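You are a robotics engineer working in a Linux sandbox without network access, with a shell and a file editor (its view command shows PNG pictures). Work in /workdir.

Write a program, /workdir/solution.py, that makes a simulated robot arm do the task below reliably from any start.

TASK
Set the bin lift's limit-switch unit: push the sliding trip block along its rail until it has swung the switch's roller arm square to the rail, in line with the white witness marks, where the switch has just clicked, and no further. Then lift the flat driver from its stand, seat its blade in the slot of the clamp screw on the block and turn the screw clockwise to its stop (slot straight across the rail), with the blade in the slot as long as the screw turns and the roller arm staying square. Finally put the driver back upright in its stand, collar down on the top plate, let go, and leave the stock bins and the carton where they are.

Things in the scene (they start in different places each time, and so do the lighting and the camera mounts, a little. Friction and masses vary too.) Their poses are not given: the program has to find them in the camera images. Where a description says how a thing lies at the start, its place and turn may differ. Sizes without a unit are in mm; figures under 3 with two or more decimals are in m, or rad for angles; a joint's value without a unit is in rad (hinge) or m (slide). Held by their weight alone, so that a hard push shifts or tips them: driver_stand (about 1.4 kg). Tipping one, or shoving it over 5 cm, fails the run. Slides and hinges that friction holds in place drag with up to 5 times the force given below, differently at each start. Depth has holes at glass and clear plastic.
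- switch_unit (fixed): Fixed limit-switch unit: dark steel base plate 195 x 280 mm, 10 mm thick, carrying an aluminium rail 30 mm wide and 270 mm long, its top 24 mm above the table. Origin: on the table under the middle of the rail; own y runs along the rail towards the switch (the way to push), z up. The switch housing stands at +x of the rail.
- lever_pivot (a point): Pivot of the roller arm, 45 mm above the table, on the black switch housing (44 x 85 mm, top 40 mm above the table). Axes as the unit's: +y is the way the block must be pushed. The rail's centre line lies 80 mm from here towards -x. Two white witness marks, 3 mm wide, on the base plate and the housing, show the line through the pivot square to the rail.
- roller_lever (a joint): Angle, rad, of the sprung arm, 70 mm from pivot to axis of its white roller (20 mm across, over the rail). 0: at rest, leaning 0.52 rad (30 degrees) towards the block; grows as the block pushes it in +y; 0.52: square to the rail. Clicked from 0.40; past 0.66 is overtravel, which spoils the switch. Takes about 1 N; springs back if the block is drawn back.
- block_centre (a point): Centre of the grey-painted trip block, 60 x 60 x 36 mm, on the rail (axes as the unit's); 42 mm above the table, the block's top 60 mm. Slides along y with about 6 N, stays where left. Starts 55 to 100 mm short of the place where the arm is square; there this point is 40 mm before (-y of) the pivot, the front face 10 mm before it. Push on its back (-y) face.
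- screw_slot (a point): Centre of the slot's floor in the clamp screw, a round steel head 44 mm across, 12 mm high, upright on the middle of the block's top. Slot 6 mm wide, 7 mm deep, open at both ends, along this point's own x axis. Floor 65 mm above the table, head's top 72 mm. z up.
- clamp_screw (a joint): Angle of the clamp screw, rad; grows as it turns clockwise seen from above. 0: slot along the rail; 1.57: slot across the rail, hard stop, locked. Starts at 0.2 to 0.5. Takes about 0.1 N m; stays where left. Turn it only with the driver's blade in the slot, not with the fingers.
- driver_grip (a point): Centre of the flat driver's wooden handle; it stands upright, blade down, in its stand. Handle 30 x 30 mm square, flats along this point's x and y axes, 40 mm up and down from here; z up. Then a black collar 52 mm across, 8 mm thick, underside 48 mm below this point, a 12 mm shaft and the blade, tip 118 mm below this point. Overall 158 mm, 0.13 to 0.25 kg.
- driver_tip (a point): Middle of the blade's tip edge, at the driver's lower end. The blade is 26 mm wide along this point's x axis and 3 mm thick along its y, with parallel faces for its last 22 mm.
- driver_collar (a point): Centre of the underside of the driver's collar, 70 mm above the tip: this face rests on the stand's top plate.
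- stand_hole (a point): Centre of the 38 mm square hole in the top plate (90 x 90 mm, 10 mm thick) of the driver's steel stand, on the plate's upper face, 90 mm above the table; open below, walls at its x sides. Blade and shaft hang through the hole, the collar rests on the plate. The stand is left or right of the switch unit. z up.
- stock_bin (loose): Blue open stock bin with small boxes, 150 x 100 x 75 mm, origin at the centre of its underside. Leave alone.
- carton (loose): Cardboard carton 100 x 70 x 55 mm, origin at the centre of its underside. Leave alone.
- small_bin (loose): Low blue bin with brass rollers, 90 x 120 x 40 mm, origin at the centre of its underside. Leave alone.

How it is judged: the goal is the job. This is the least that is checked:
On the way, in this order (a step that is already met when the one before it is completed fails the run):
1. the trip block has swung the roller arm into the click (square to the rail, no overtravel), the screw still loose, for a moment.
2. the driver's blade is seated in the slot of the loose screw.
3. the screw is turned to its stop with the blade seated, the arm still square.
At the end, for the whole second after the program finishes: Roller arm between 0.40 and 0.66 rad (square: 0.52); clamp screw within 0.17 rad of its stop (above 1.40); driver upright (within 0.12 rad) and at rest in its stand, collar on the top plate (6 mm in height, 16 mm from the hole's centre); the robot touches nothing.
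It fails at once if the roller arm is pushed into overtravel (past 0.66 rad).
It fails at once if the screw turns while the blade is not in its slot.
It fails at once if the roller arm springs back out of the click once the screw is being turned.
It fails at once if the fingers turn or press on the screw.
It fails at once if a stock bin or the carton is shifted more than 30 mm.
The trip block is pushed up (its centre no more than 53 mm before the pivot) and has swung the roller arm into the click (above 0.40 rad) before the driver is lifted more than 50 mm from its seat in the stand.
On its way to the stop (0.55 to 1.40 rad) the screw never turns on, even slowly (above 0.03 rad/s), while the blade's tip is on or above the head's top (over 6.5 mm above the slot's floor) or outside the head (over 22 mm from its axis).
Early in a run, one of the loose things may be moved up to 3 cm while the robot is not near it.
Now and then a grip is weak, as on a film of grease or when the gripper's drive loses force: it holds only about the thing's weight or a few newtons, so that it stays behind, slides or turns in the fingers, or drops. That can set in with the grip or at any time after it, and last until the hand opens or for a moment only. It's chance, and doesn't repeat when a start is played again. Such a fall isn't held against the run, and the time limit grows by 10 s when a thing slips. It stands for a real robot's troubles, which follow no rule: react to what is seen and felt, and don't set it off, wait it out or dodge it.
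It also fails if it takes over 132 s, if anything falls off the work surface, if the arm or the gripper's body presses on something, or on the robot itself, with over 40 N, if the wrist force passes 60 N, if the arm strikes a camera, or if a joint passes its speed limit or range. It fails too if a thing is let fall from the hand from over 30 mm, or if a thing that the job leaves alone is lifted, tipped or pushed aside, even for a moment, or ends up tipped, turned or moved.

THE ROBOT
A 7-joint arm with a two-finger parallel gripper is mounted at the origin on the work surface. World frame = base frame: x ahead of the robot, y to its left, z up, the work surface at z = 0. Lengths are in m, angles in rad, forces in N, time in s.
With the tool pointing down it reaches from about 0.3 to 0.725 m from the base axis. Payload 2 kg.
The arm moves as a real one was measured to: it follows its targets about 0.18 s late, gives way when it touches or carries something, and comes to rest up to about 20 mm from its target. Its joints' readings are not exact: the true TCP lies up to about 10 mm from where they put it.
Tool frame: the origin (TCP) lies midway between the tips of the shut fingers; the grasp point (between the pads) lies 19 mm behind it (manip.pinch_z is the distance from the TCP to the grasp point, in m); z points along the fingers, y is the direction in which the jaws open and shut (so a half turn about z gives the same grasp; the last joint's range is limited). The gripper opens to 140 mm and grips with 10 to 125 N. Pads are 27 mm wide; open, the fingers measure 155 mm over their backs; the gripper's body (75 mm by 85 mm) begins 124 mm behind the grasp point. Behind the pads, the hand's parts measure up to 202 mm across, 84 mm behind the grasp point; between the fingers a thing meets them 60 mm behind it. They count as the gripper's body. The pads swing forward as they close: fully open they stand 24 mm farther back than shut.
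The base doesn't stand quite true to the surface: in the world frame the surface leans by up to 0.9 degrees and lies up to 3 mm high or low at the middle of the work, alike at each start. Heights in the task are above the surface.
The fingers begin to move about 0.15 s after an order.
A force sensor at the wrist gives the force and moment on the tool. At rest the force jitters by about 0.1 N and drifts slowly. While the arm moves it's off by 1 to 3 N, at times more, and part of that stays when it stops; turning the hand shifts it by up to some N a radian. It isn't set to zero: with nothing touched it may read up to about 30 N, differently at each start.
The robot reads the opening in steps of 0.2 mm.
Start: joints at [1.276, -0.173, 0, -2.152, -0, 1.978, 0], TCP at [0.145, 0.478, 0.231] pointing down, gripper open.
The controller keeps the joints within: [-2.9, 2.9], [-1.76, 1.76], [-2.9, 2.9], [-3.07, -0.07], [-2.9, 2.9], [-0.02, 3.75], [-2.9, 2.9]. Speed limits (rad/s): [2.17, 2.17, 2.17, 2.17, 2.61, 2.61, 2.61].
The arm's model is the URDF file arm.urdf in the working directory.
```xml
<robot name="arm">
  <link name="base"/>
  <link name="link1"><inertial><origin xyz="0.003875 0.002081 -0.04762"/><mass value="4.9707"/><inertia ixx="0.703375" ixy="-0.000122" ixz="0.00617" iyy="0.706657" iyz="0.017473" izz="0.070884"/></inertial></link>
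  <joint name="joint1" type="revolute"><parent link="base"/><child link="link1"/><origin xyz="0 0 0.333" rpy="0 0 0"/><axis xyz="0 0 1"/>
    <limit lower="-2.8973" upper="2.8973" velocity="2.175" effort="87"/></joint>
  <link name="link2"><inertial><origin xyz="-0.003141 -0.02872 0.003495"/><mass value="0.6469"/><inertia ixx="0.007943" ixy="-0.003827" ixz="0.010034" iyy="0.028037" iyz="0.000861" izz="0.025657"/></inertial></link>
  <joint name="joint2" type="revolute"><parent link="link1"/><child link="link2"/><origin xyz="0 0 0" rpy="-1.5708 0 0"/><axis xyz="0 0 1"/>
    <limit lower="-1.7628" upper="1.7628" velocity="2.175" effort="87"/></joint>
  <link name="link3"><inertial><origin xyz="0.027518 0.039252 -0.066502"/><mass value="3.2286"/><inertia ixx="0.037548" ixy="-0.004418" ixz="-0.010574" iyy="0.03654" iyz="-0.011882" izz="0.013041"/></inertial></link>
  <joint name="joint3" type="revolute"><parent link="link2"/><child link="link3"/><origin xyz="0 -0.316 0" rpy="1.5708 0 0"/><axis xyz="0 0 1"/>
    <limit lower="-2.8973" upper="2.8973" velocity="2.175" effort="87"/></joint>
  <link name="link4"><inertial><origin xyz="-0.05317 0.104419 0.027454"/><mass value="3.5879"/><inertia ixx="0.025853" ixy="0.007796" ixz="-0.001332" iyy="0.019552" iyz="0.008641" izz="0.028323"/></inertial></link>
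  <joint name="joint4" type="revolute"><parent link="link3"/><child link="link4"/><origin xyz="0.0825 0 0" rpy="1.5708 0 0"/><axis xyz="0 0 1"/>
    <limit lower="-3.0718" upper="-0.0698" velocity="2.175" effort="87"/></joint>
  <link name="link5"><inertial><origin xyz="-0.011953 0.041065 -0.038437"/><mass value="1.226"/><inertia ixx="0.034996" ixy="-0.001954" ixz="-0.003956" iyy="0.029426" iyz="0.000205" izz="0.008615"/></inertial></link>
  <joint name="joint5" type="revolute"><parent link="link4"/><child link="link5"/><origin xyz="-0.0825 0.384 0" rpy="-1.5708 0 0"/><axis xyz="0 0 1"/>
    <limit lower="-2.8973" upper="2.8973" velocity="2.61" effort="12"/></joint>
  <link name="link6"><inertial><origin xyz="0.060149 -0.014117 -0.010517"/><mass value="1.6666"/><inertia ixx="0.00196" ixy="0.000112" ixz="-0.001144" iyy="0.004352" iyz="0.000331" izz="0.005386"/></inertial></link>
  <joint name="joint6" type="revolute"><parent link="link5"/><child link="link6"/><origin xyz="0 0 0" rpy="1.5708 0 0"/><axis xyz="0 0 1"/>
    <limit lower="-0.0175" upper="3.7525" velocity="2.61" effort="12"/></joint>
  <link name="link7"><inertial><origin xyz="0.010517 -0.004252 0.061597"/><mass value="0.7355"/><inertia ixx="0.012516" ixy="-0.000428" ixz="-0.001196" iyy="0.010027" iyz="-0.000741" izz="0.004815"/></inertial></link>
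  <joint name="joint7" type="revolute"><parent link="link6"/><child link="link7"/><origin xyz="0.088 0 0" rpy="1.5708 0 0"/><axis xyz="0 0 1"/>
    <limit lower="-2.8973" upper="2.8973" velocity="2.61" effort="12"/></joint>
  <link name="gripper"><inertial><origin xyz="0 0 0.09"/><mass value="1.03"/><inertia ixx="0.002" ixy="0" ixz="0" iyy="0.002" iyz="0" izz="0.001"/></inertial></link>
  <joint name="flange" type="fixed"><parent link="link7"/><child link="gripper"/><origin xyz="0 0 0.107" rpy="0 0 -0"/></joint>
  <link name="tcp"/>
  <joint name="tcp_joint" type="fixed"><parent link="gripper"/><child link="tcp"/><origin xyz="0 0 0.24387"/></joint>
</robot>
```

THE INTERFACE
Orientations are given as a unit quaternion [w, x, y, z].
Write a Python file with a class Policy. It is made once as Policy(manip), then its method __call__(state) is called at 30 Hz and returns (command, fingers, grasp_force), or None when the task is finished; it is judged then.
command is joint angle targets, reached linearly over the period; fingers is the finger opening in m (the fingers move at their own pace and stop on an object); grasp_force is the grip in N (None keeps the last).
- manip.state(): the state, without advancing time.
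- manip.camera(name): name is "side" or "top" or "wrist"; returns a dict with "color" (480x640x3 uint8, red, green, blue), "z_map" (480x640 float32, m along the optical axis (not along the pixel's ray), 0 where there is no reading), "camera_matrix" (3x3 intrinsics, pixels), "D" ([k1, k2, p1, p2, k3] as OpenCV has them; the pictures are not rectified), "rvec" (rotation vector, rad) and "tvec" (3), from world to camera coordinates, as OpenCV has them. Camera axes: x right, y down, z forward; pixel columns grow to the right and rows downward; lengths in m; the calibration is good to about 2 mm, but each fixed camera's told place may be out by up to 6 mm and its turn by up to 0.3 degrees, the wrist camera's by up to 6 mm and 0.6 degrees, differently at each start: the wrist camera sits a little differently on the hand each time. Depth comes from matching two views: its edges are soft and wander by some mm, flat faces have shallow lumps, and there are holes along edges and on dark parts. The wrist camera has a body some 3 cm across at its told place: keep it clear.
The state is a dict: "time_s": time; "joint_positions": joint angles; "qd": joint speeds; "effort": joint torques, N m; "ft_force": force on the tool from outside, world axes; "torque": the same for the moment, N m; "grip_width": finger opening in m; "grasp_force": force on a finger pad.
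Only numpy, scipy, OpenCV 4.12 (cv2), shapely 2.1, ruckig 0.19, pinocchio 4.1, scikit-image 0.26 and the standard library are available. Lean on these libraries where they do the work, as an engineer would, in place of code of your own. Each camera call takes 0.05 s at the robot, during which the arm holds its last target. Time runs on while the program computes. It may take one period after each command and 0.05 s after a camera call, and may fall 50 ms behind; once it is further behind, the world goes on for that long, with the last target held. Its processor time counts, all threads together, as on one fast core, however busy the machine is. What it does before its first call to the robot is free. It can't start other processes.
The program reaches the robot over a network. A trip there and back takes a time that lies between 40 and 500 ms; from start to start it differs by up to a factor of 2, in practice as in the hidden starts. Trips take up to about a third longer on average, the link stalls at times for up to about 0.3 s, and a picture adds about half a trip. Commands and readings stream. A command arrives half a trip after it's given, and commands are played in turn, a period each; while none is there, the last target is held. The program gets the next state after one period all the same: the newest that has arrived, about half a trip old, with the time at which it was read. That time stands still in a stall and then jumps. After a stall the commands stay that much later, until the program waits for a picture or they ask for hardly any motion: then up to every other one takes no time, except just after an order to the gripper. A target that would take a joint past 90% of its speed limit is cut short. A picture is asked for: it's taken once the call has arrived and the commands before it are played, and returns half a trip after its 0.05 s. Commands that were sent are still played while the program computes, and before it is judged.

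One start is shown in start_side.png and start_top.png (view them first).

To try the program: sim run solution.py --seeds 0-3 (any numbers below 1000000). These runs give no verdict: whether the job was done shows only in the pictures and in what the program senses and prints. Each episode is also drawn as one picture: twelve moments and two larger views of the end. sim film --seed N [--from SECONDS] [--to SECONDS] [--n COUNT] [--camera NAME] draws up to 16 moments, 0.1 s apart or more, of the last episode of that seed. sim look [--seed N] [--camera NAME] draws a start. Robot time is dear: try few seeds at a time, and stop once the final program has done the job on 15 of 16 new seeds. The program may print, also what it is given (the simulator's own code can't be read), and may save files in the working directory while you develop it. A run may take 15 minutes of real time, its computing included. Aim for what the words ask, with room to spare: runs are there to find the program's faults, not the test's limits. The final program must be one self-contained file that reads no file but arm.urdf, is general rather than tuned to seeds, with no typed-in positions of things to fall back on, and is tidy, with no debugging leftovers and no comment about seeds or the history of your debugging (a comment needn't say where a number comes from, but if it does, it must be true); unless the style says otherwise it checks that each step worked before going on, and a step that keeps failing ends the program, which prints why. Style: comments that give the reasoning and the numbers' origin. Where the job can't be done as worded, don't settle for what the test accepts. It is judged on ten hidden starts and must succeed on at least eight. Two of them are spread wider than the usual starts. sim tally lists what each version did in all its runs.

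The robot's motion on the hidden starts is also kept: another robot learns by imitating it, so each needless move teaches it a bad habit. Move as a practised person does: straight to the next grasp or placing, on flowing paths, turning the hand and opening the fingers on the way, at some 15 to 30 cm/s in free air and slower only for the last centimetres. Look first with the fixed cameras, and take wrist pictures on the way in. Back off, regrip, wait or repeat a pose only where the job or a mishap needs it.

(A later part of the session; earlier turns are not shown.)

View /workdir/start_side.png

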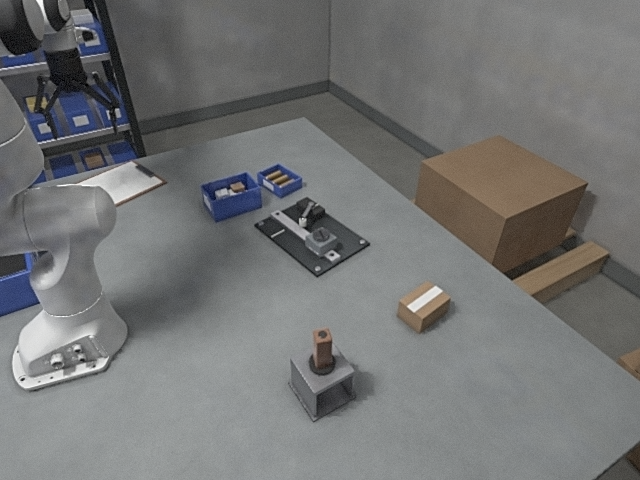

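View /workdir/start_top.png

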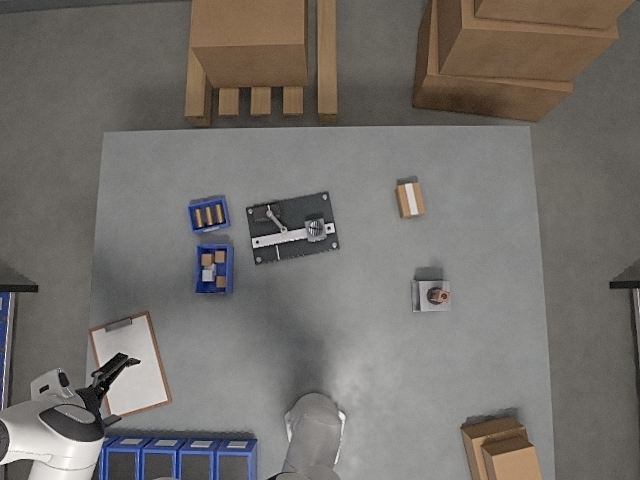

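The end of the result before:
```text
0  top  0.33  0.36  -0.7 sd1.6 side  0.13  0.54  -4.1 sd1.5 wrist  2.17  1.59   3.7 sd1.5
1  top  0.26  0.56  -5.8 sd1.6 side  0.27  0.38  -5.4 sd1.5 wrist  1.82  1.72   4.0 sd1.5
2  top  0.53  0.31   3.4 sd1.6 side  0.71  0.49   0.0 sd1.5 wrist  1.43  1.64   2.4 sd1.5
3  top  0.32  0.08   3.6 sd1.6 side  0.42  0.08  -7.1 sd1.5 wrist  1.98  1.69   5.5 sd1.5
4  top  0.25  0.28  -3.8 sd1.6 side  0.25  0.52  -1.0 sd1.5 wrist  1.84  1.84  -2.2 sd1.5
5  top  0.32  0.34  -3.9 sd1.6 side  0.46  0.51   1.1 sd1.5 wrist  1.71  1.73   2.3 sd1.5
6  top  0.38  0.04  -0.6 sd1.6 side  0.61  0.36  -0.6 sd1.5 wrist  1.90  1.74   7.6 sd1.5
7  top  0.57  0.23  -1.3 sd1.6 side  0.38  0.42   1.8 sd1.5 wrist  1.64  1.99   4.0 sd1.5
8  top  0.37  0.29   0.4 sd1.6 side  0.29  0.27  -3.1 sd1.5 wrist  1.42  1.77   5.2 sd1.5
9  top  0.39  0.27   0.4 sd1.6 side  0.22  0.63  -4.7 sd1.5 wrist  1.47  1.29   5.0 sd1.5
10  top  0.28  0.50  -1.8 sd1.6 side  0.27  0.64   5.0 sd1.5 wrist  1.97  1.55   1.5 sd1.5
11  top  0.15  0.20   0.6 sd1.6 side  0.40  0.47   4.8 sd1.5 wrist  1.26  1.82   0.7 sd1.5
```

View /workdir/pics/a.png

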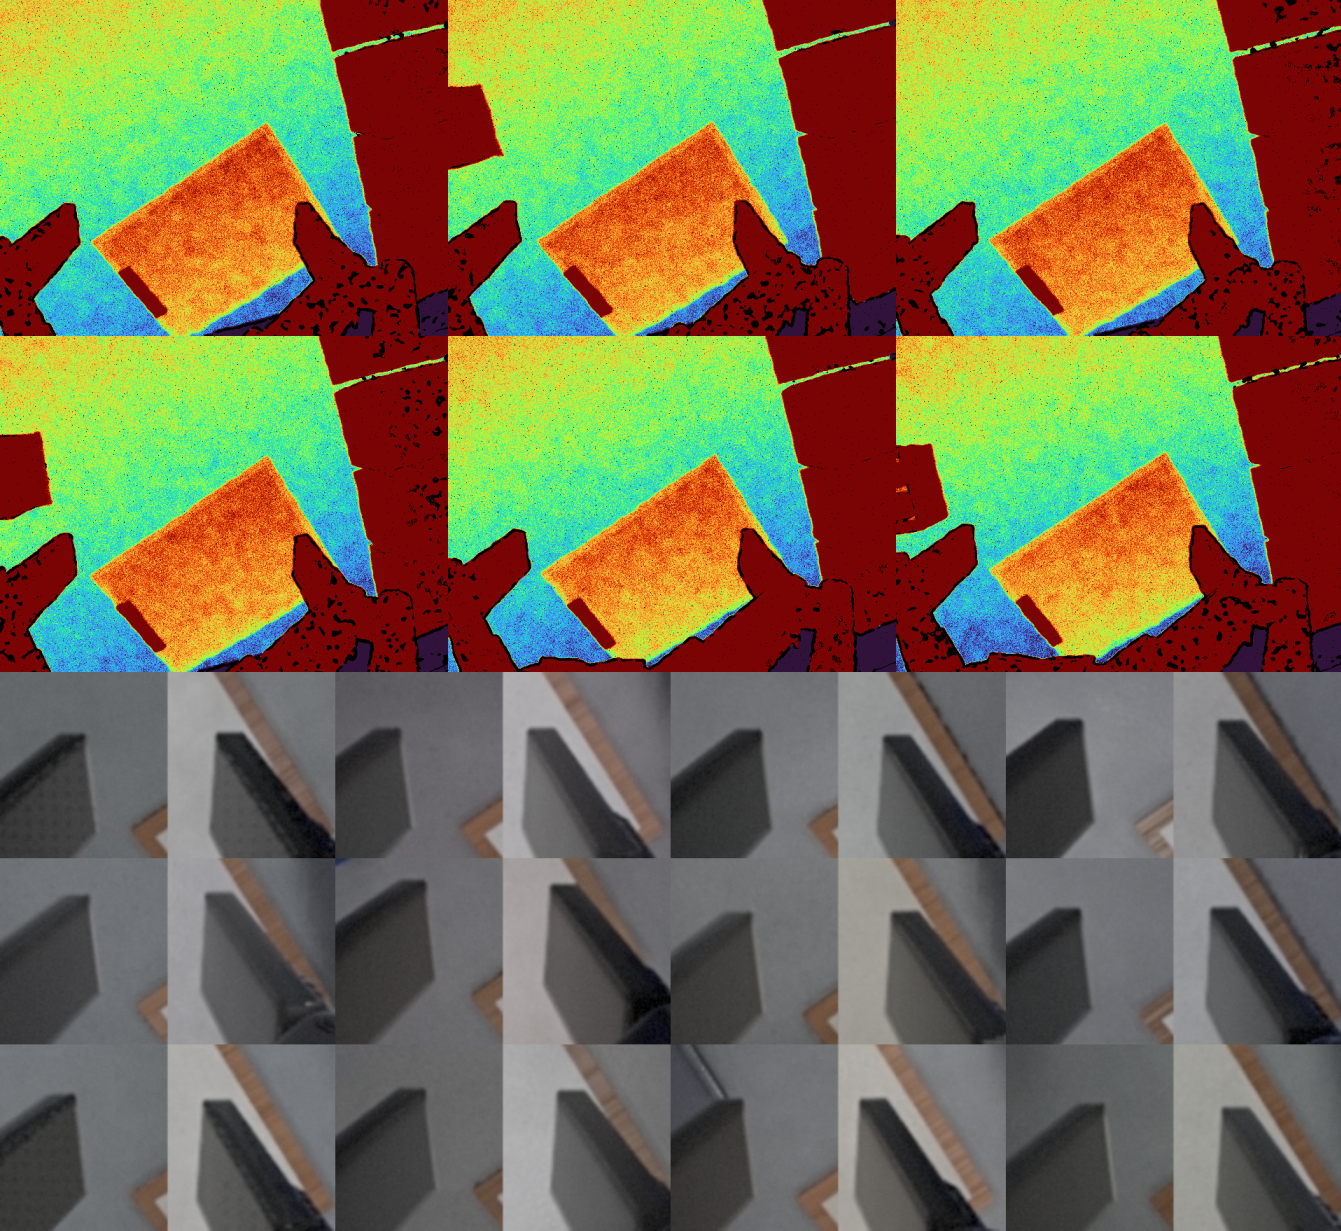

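```bash
cd /workdir; cat > dev/base.py <<'E'
import numpy as np, cv2, pickle, pinocchio as pin
from scipy import ndimage as ndi
from scipy.spatial.transform import Rotation as Rot
M=pin.buildModelFromUrdf('arm.urdf');DA=M.createData();FID=M.getFrameId('tcp')
def fk(q):
    pin.framesForwardKinematics(M,DA,np.array(q)); return DA.oMf[FID].homogeneous.copy()
def jac(q): return pin.computeFrameJacobian(M,DA,np.array(q),FID,pin.LOCAL_WORLD_ALIGNED).copy()
def ik(T,q):
    q=q.copy()
    for i in range(20):
        A=fk(q); e=np.r_[T[:3,3]-A[:3,3],pin.log3(T[:3,:3]@A[:3,:3].T)]
        J=np.vstack([jac(q),np.eye(7)[2]]); q+=np.linalg.solve(J,np.r_[e,-q[2]])
        if abs(e).max()<1e-6:break
    return q
def down(p,yaw):
    c,s=np.cos(yaw),np.sin(yaw); T=np.eye(4); T[:3,:3]=[[c,s,0],[s,-c,0],[0,0,-1]]; T[:3,3]=p; return T
def cloud(c):
    K=np.array(c['camera_matrix']);D=np.array(c['D'])
    u,v=np.meshgrid(np.arange(640.),np.arange(480.))
    n=cv2.undistortPoints(np.stack([u,v],-1).reshape(-1,1,2),K,D).reshape(480,640,2)
    z=c['z_map']; P=np.dstack([n*z[...,None],z])
    R=cv2.Rodrigues(np.array(c['rvec']))[0]
    return (P-np.array(c['tvec']).ravel())@R, z>0
def coarse(c):
    P,ok=cloud(c); ok&=(P[...,0]>.2)&(P[...,0]<.85)&(abs(P[...,1])<.55)
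    Q=P[ok][::7]; A=np.c_[Q[:,:2],np.ones(len(Q))]; k=np.abs(Q[:,2])<.02
    for t in(.008,.004,.003):
        co=np.linalg.lstsq(A[k],Q[k,2],rcond=None)[0]; k=abs(Q[:,2]-A@co)<t
    h=np.where(ok,P[...,2]-P[...,:2]@co[:2]-co[2],0).astype(np.float32); h=cv2.medianBlur(h,3)
    m=ndi.binary_opening(h>.005,iterations=3); L,n=ndi.label(m); m=(L==1+np.argmax(np.bincount(L.ravel())[1:]))&ok
    (cx,cy),(w,l),a=cv2.minAreaRect(P[m][:,:2].astype(np.float32)); a=np.radians(a)+(np.pi/2 if w>l else 0); a=(a+np.pi/2)%np.pi-np.pi/2
    blk=P[m&(h>.055)][:,:2].mean(0)
    s=(h>.082)&(h<.2)&(P[...,0]>.27); L,n=ndi.label(s); s=(L==1+np.argmax(np.bincount(L.ravel())[1:]))&ok
    drv=P[s&(h>.168)][:,:2].mean(0); r=cv2.minAreaRect(P[s][:,:2].astype(np.float32)); sy=(np.radians(r[2])+np.pi/4)%(np.pi/2)-np.pi/4
    return np.array([cx,cy]),a,blk,drv,sy
E
cat dev/base.py > dev/ex1.py; cat >> dev/ex1.py <<'E'
class Policy:
    def __init__(s,m): s.m=m; s.g=s.run(); s.log=[]; s.pics={}; s.w=.14; s.f=40
    def __call__(s,st):
        s.st=st
        try: next(s.g)
        except StopIteration:
            pickle.dump((s.log,s.pics),open('data/ex1_%d.pkl'%(abs(s.pics['top0']['tvec'][0])*1e4),'wb')); return None
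        s.log.append(dict(st,cmd=s.q.copy())); return s.q,s.w,s.f
    def pic(s,cam,name):
        c=s.m.camera(cam); c['state']=s.m.state(); c['i']=len(s.log); s.pics[cam+name]=c; return c
    def wait(s,t):
        for i in range(int(t*30)): yield
    def move(s,p,yaw,T,hold=.8):
        p0,y0=s.p,s.yaw; n=int(T*30); p=np.array(p)
        for i in range(1,n+1):
            u=i/n; u=u**3*(10-15*u+6*u*u); s.q=ik(down(p0+(p-p0)*u,y0+(yaw-y0)*u),s.q); yield
        s.p,s.yaw=p,yaw
        yield from s.wait(hold)
        A=fk(s.st['joint_positions']); print('%.1f'%s.st['time_s'],p.round(3),'err',((A[:3,3]-p)*1e3).round(1),np.degrees(pin.log3(A[:3,:3]@down(p,yaw)[:3,:3].T)).round(2),'F',(s.st['ft_force']-s.f0).round(1),s.st['grip_width'])
    def run(s):
        s.q=np.array(s.st['joint_positions']); T=fk(s.q); s.p=T[:3,3]; s.yaw=np.arctan2(T[1,0],T[0,0]); s.f0=s.st['ft_force']
        c,a,blk,drv,sy=coarse(s.pic('top','0')); print(c,a,blk,drv,sy); s.pic('wrist','0')
        ey=np.array([-np.sin(a),np.cos(a)]); s.w=0; yp=a-np.pi/2
        yield from s.move([*(blk-.065*ey),.24],yp,3); s.pic('wrist','1')
        yield from s.move([*(blk-.065*ey),.12],yp,1); s.pic('wrist','2')
        yield from s.move([*(blk-.065*ey),.045],yp,1); s.pic('wrist','3')
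        yield from s.move([*(blk+.005*ey),.045],yp,2); s.pic('wrist','4');s.pic('side','4')
        yield from s.move([*(blk-.04*ey),.05],yp,.7,0)
        yield from s.move([*(blk-.04*ey),.24],yp,1,0); s.w=.1
        yield from s.move([*drv,.24],sy,2.5); s.pic('wrist','5')
        yield from s.move([*drv,.13],sy,1.3); s.pic('wrist','6'); s.w=0
        yield from s.move([*drv,.13],sy,.7); s.pic('wrist','7')
        yield from s.move([*drv,.25],sy,1.5); s.pic('wrist','8');s.pic('side','8')
        b=blk+.035*ey
        yield from s.move([*b,.25],a+1.2,2.5); s.pic('wrist','9')
        yield from s.move([*b,.205],a+1.2,1); s.pic('wrist','10');s.pic('side','10')
        for d in([.01,0],[-.01,0],[0,0],[0,.01],[0,-.01]):
            yield from s.move([*(b+d),.205],a+1.2,2)
        yield from s.move([*b,.205],a,2); s.pic('wrist','11')
        yield from s.move([*b,.205],a-1.9,2); s.pic('wrist','12')
E
sim run dev/ex1.py --seeds 3; ls data
```

```text
seed 3: ran (55.36 s, 0.12 s of it while the program computed)
  peaks (forces smoothed over 0.04 s; joint_speed as a share of its limit): {'wrist_N': 7.75, 'joint_speed': 0.67}
  printed:
    [0.45812726 0.01177245] -0.027478096653274164 [ 0.42769753 -0.03749673] [0.37827774 0.36532035] -0.2107099712373417
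    4.7 [ 0.426 -0.102  0.24 ] err [-5.5  1.6 -5.8] [0.4  0.74 1.12] F [-2.4 -2.9 -0.1] 0.0
    6.9 [ 0.426 -0.102  0.12 ] err [-2.3  0.7 -5. ] [0.43 1.21 1.08] F [-2.2 -2.8 -0.1] 0.0
    9.2 [ 0.426 -0.102  0.045] err [-3.   0.5 -4.3] [0.32 1.09 1.07] F [-2.  -2.8 -0.4] 0.0
    12.5 [ 0.428 -0.032  0.045] err [  0.4 -15.   -4.3] [-0.22  1.24  0.56] F [-3.2 -8.8  1.4] -0.0
    14.2 [ 0.427 -0.077  0.05 ] err [ 1.6 29.4 -9.3] [-0.22  1.24  0.48] F [-2.2 -2.2 -0.3] -0.0
    15.2 [ 0.427 -0.077  0.24 ] err [   5.1   -3.4 -105.2] [-0.27  1.06 -0.75] F [-1.2 -2.3  0.4] -0.0
    18.5 [0.378 0.365 0.24 ] err [ 1.5 -4.3 -5.9] [-0.39 -0.44 -0.84] F [ 0.5 -2.7 -0.2] 0.09996
    21.1 [0.378 0.365 0.13 ] err [ 1.2 -3.6 -3.1] [-1.08  0.41 -0.7 ] F [ 0.1 -2.5 -0.3] 0.09996
    23.0 [0.378 0.365 0.13 ] err [ 2.1 -2.6 -2.7] [-0.91  0.25 -0.7 ] F [ 0.4 -2.3  0. ] 0.029376
    25.8 [0.378 0.365 0.25 ] err [  5.8   0.  -12.7] [-0.24 -0.57 -0.83] F [ 0.2 -2.5 -2.5] 0.029376
    30.0 [ 0.429 -0.003  0.25 ] err [ 4.6 -0.9 -8.7] [-0.44  0.25 -0.69] F [ 0.3 -0.1 -2.3] 0.029376
    32.3 [ 0.429 -0.003  0.205] err [-4.5 -0.7 -6.2] [-0.44  1.59 -0.63] F [ 0.2 -0.  -2.6] 0.029376
    36.1 [ 0.439 -0.003  0.205] err [-9.5 -0.7 -8.9] [-0.43  1.29 -0.63] F [ 0.3 -0.4 -2.2] 0.029376
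    38.9 [ 0.419 -0.003  0.205] err [ 3.  -0.6 -8.9] [-0.43  1.2  -0.63] F [ 0.3 -0.5 -2.3] 0.029376
    41.7 [ 0.429 -0.003  0.205] err [-7.  -0.6 -8.9] [-0.43  1.2  -0.63] F [ 0.2 -0.5 -2.3] 0.029376
    44.5 [0.429 0.007 0.205] err [-7.  -5.9 -8.9] [-0.5   1.19  0.03] F [-0.  -0.2 -2.4] 0.029376
    47.3 [ 0.429 -0.013  0.205] err [-7.1  0.7 -8.9] [-0.46  1.21 -0.59] F [ 0.4 -0.3 -2.4] 0.029376
    50.1 [ 0.429 -0.003  0.205] err [-7.1 -6.4 -8.9] [-0.46  1.21  1.06] F [ 0.5 -2.3 -2.3] 0.029376
    53.4 [ 0.429 -0.003  0.205] err [-7.  -5.  -8.9] [-0.48  1.21  1.13] F [-2.4 -2.5 -2.4] 0.029376
seed 3 drawn, picture: /workdir/pics/film_13_3.png
1 run
ex1_243.pkl
s0.pkl
s1.pkl
s10.pkl
s11.pkl
s2.pkl
s3.pkl
s4.pkl
s5.pkl
s6.pkl
s7.pkl
s8.pkl
s9.pkl
```

```bash
cd /workdir; python3 -c "import matplotlib" ; cat > dev/m.py <<'E'
import pickle,cv2,numpy as np
log,p=pickle.load(open('data/ex1_243.pkl','rb'))
ks=['wrist1','wrist2','wrist3','wrist4','wrist5','wrist6','wrist7','wrist8','wrist9','wrist10','wrist12','side10']
I=[cv2.putText(p[k]['color'][...,::-1].copy(),k,(5,20),0,.7,(0,255,255),2) for k in ks]
cv2.imwrite('pics/a.png',np.vstack([np.hstack(I[i:i+3]) for i in range(0,12,3)]))
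E
python3 dev/m.py
```

View /workdir/pics/a.png

```text
Traceback (most recent call last):
  File "<string>", line 1, in <module>
    import matplotlib
ModuleNotFoundError: No module named 'matplotlib'
```

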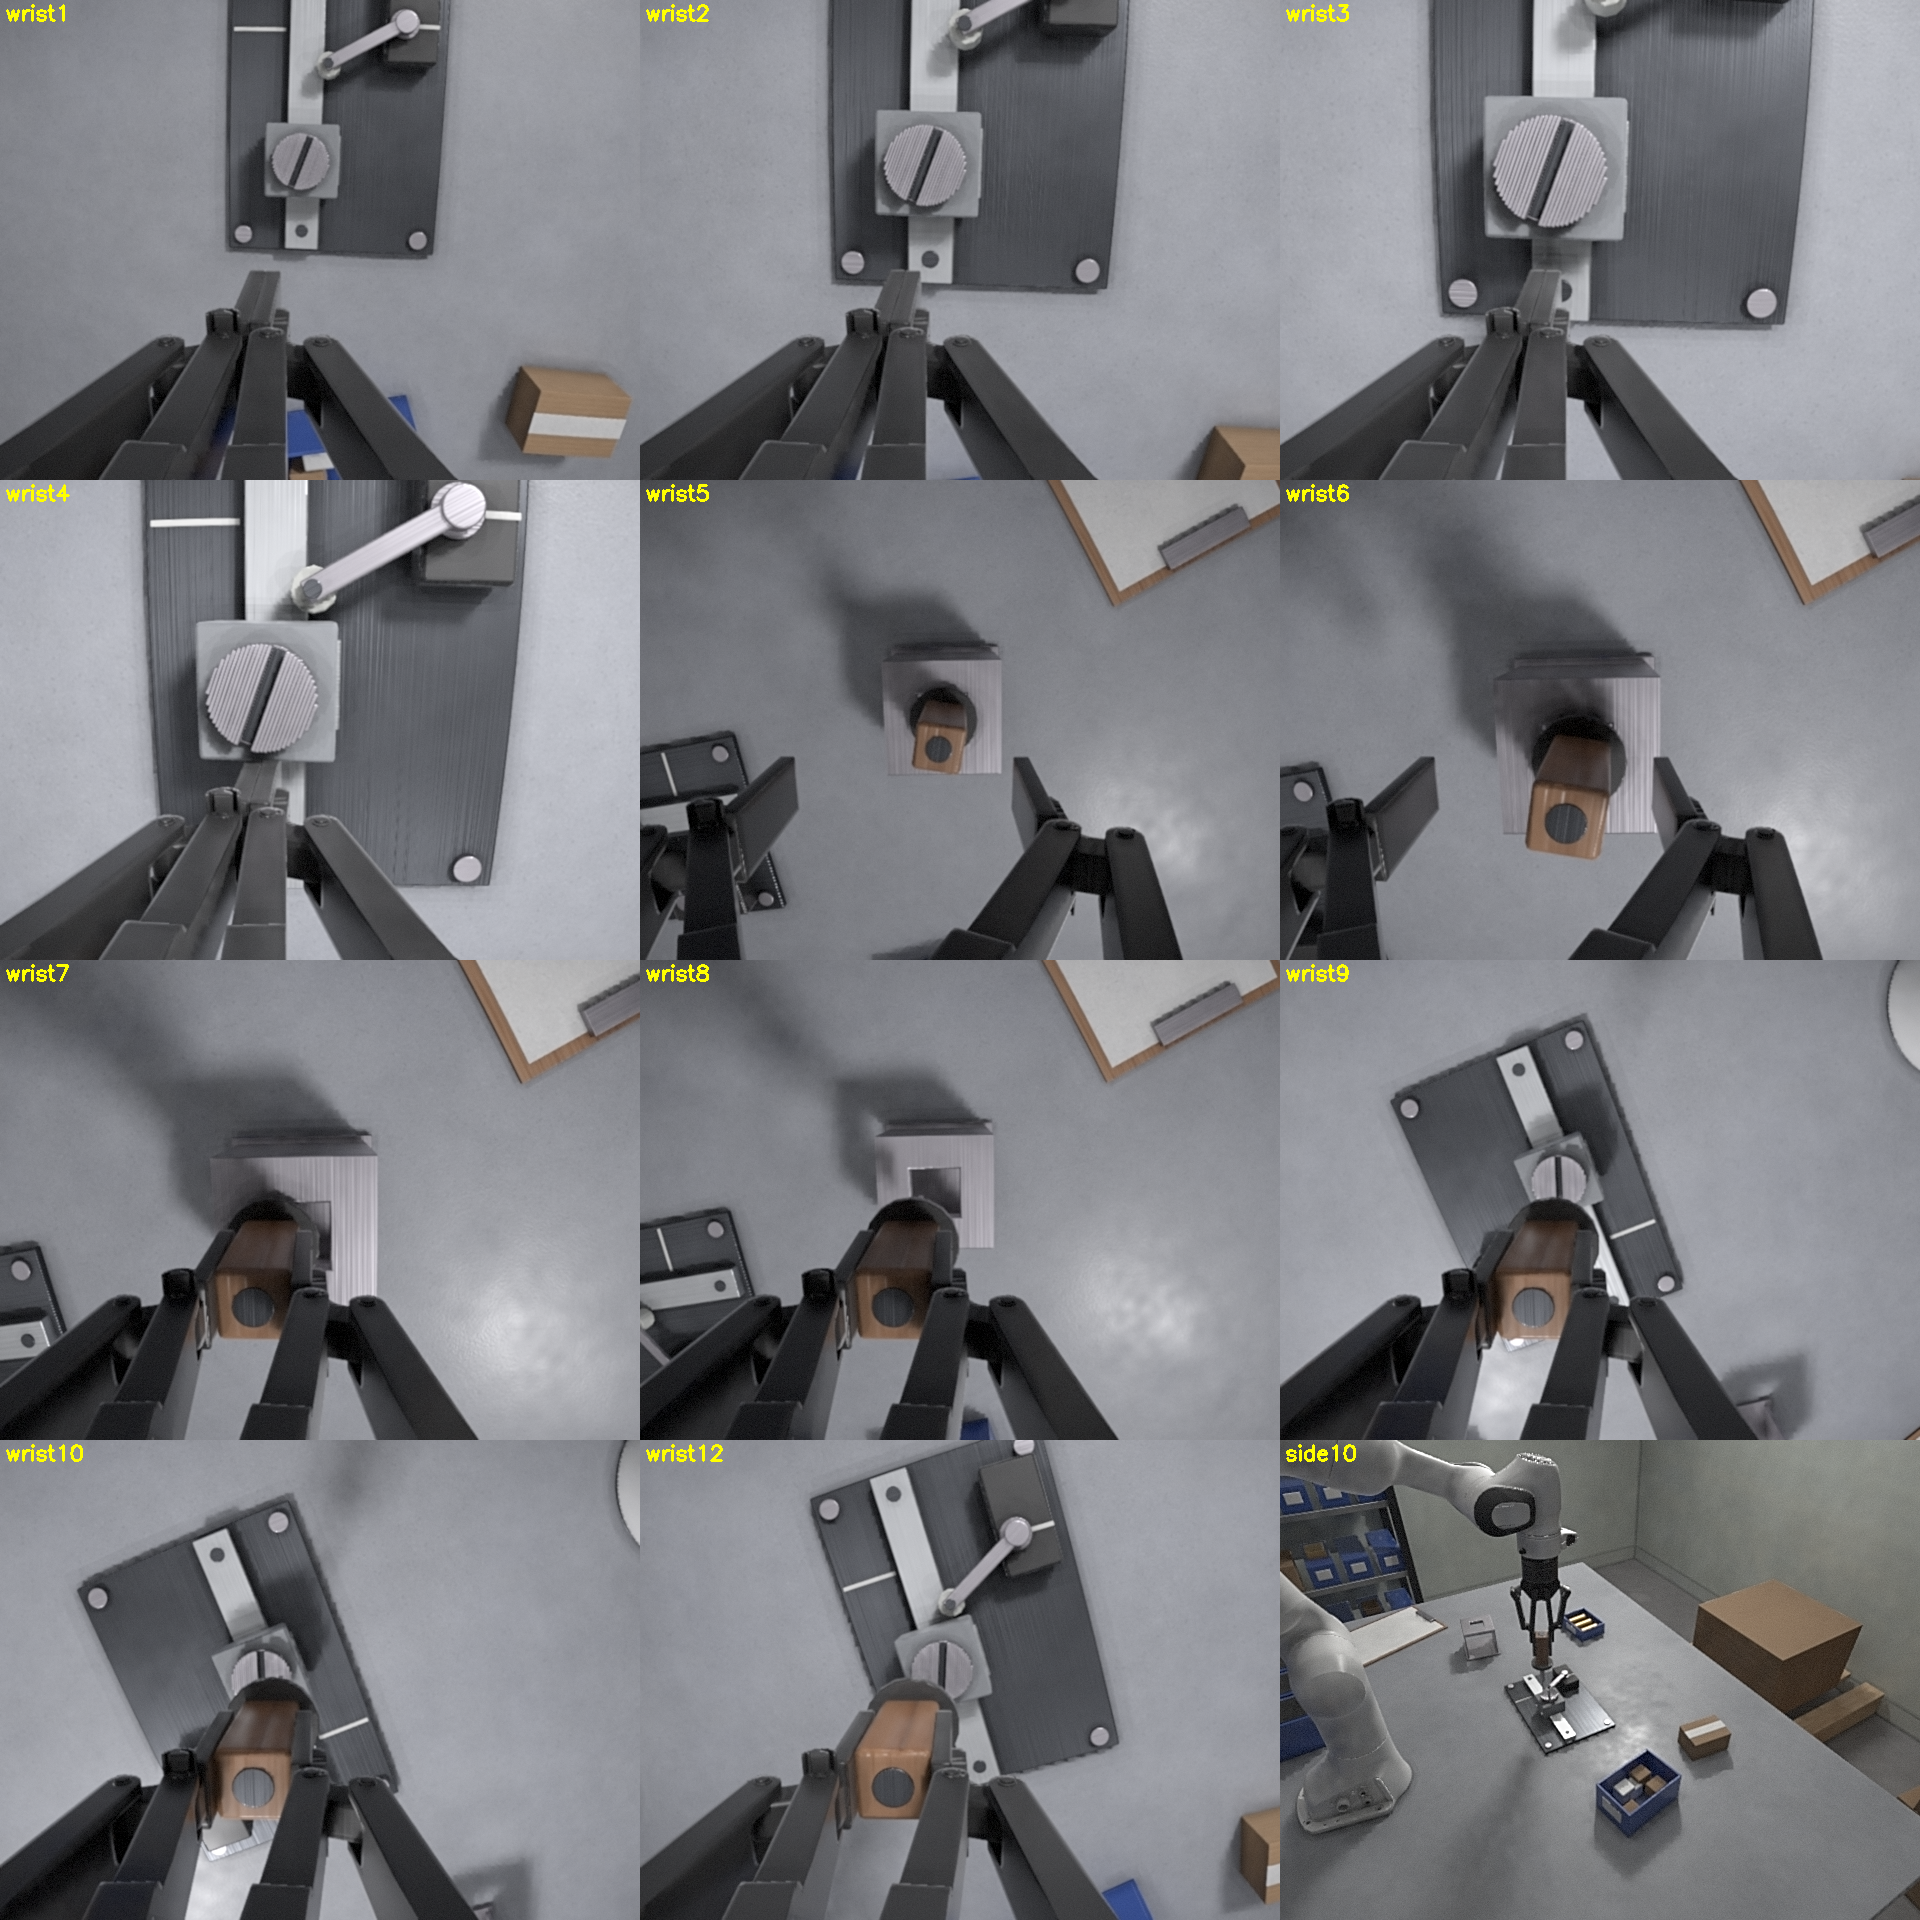

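```bash
cd /workdir; cat > dev/plot.py <<'E'
import numpy as np,cv2
COL=[(200,0,0),(0,140,0),(0,0,220),(0,150,200),(160,0,160),(120,120,0),(0,0,0)]
def plot(rows,t,fn,W=1800,H=200,marks=()):
    out=[]
    for name,ys in rows:
        im=np.full((H,W,3),255,np.uint8); lo=min(np.nanmin(y) for y in ys);hi=max(np.nanmax(y) for y in ys)+1e-9
        X=lambda t_:(60+(t_-t[0])/(t[-1]-t[0])*(W-70)); Y=lambda y:(H-8-(y-lo)/(hi-lo)*(H-16))
        for s in range(int(t[0])+1,int(t[-1])+1):
            cv2.line(im,(int(X(s)),0),(int(X(s)),H),(230,230,230)); cv2.putText(im,str(s),(int(X(s)),H-2),0,.35,(0,0,0))
        for s in marks: cv2.line(im,(int(X(s)),0),(int(X(s)),H),(255,150,255))
        if lo<0<hi: cv2.line(im,(60,int(Y(0))),(W,int(Y(0))),(170,170,170))
        for y,c in zip(ys,COL): cv2.polylines(im,[(np.c_[X(t),Y(np.asarray(y))]*16).astype(np.int32)],False,c,1,cv2.LINE_AA,4)
        cv2.putText(im,'%.4g'%hi,(0,12),0,.4,(0,0,0));cv2.putText(im,'%.4g'%lo,(0,H-5),0,.4,(0,0,0));cv2.putText(im,name,(0,H//2),0,.45,(0,0,0)); im[-1]=0
        out.append(im)
    cv2.imwrite(fn,np.vstack(out))
E
cat > dev/j.py <<'E'
import sys; sys.path.insert(0,'dev')
from base import *; from plot import plot
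log,p=pickle.load(open('data/ex1_243.pkl','rb'))
g=lambda k:np.array([l[k] for l in log]); t=g('time_s');q=g('joint_positions');c=g('cmd');ef=g('effort');qd=g('qd')
G=np.array([pin.computeGeneralizedGravity(M,DA,x).copy() for x in q])
plot([('j%d'%(j+1),[np.clip((c-q)[:,j]*1e3,-40,40),np.clip(qd[:,j]*500,-40,40),np.clip((ef-G)[:,j]*10,-40,40)]) for j in range(7)],t,'pics/a.png',H=240)
print(np.diff(t)[:130].round(3))
for k,v in p.items(): print(k,v['state']['time_s'],t[max(v['i']-1,0)],t[min(v['i']+1,len(t)-1)], v.keys() if k=='top0' else '')
i=p['wrist10']['i']; print((q[i-5:i]-q[i])*1e6)
E
python3 dev/j.py
```

View /workdir/pics/a.png

```text
[0.892 0.033 0.042 0.033 0.033 0.025 0.033 0.033 0.033 0.025 0.033 0.042
 0.033 0.033 0.033 0.042 0.025 0.042 0.033 0.025 0.033 0.033 0.025 0.05
 0.033 0.033 0.033 0.025 0.033 0.042 0.033 0.033 0.033 0.033 0.033 0.033
 0.025 0.033 0.042 0.025 0.033 0.033 0.033 0.033 0.025 0.042 0.017 0.025
 0.058 0.025 0.05  0.033 0.033 0.017 0.025 0.058 0.025 0.033 0.033 0.033
 0.033 0.042 0.033 0.033 0.025 0.033 0.033 0.042 0.017 0.033 0.033 0.042
 0.025 0.033 0.042 0.033 0.042 0.025 0.033 0.033 0.025 0.025 0.025 0.058
 0.033 0.017 0.042 0.05  0.033 0.033 0.033 0.033 0.033 0.017 0.033 0.042
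 0.042 0.033 0.025 0.025 0.033 0.042 0.042 0.033 0.025 0.025 0.033 0.042
 0.042 0.025 0.025 0.033 0.033 0.042 0.517 0.017 0.033 0.042 0.033 0.033
 0.025 0.033 0.033 0.033 0.042 0.042 0.017 0.033 0.033 0.033]
top0 0.3167 0.0 0.8917 dict_keys(['color', 'z_map', 'camera_matrix', 'D', 'rvec', 'tvec', 'state', 'i'])
wrist0 0.8667 0.0 0.8917 
wrist1 5.1417 4.6167 5.175 
wrist2 7.4417 6.9083 7.4833 
wrist3 9.725 9.2083 9.75 
wrist4 12.9917 12.4917 13.5167 
side4 13.4833 12.4917 13.5167 
wrist5 18.95 18.45 18.9917 
wrist6 21.5 21.0167 21.5333 
wrist7 23.4917 22.9833 23.5333 
wrist8 26.275 25.7583 26.7583 
side8 26.725 25.7583 26.7583 
wrist9 30.5083 29.9833 30.5417 
wrist10 32.7833 32.275 33.3083 
side10 33.2917 32.275 33.3083 
wrist11 50.575 50.05 50.6 
wrist12 53.85 53.3333 53.3333 
[[  -3.84881653  -10.96966713    4.18604108    8.24501616    5.32460251
  -105.74323702   -6.14762252]
 [ -15.78892571  -12.00110324   -4.08152563    8.16144106    9.71664476
   -72.29714053   -7.11270209]
 [   0.45350009   -4.81657127    0.33756769    4.12161457   -2.24964748
   -49.45053354  -11.15379679]
 [ -12.64428833   -6.46804238   11.46151315   -2.11353281    3.85308677
   -23.00031616   -1.33041333]
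 [  -3.12182736   -8.97758793    0.79428328    1.1399051    -0.48215745
   -11.86804761  -12.30572703]]
```

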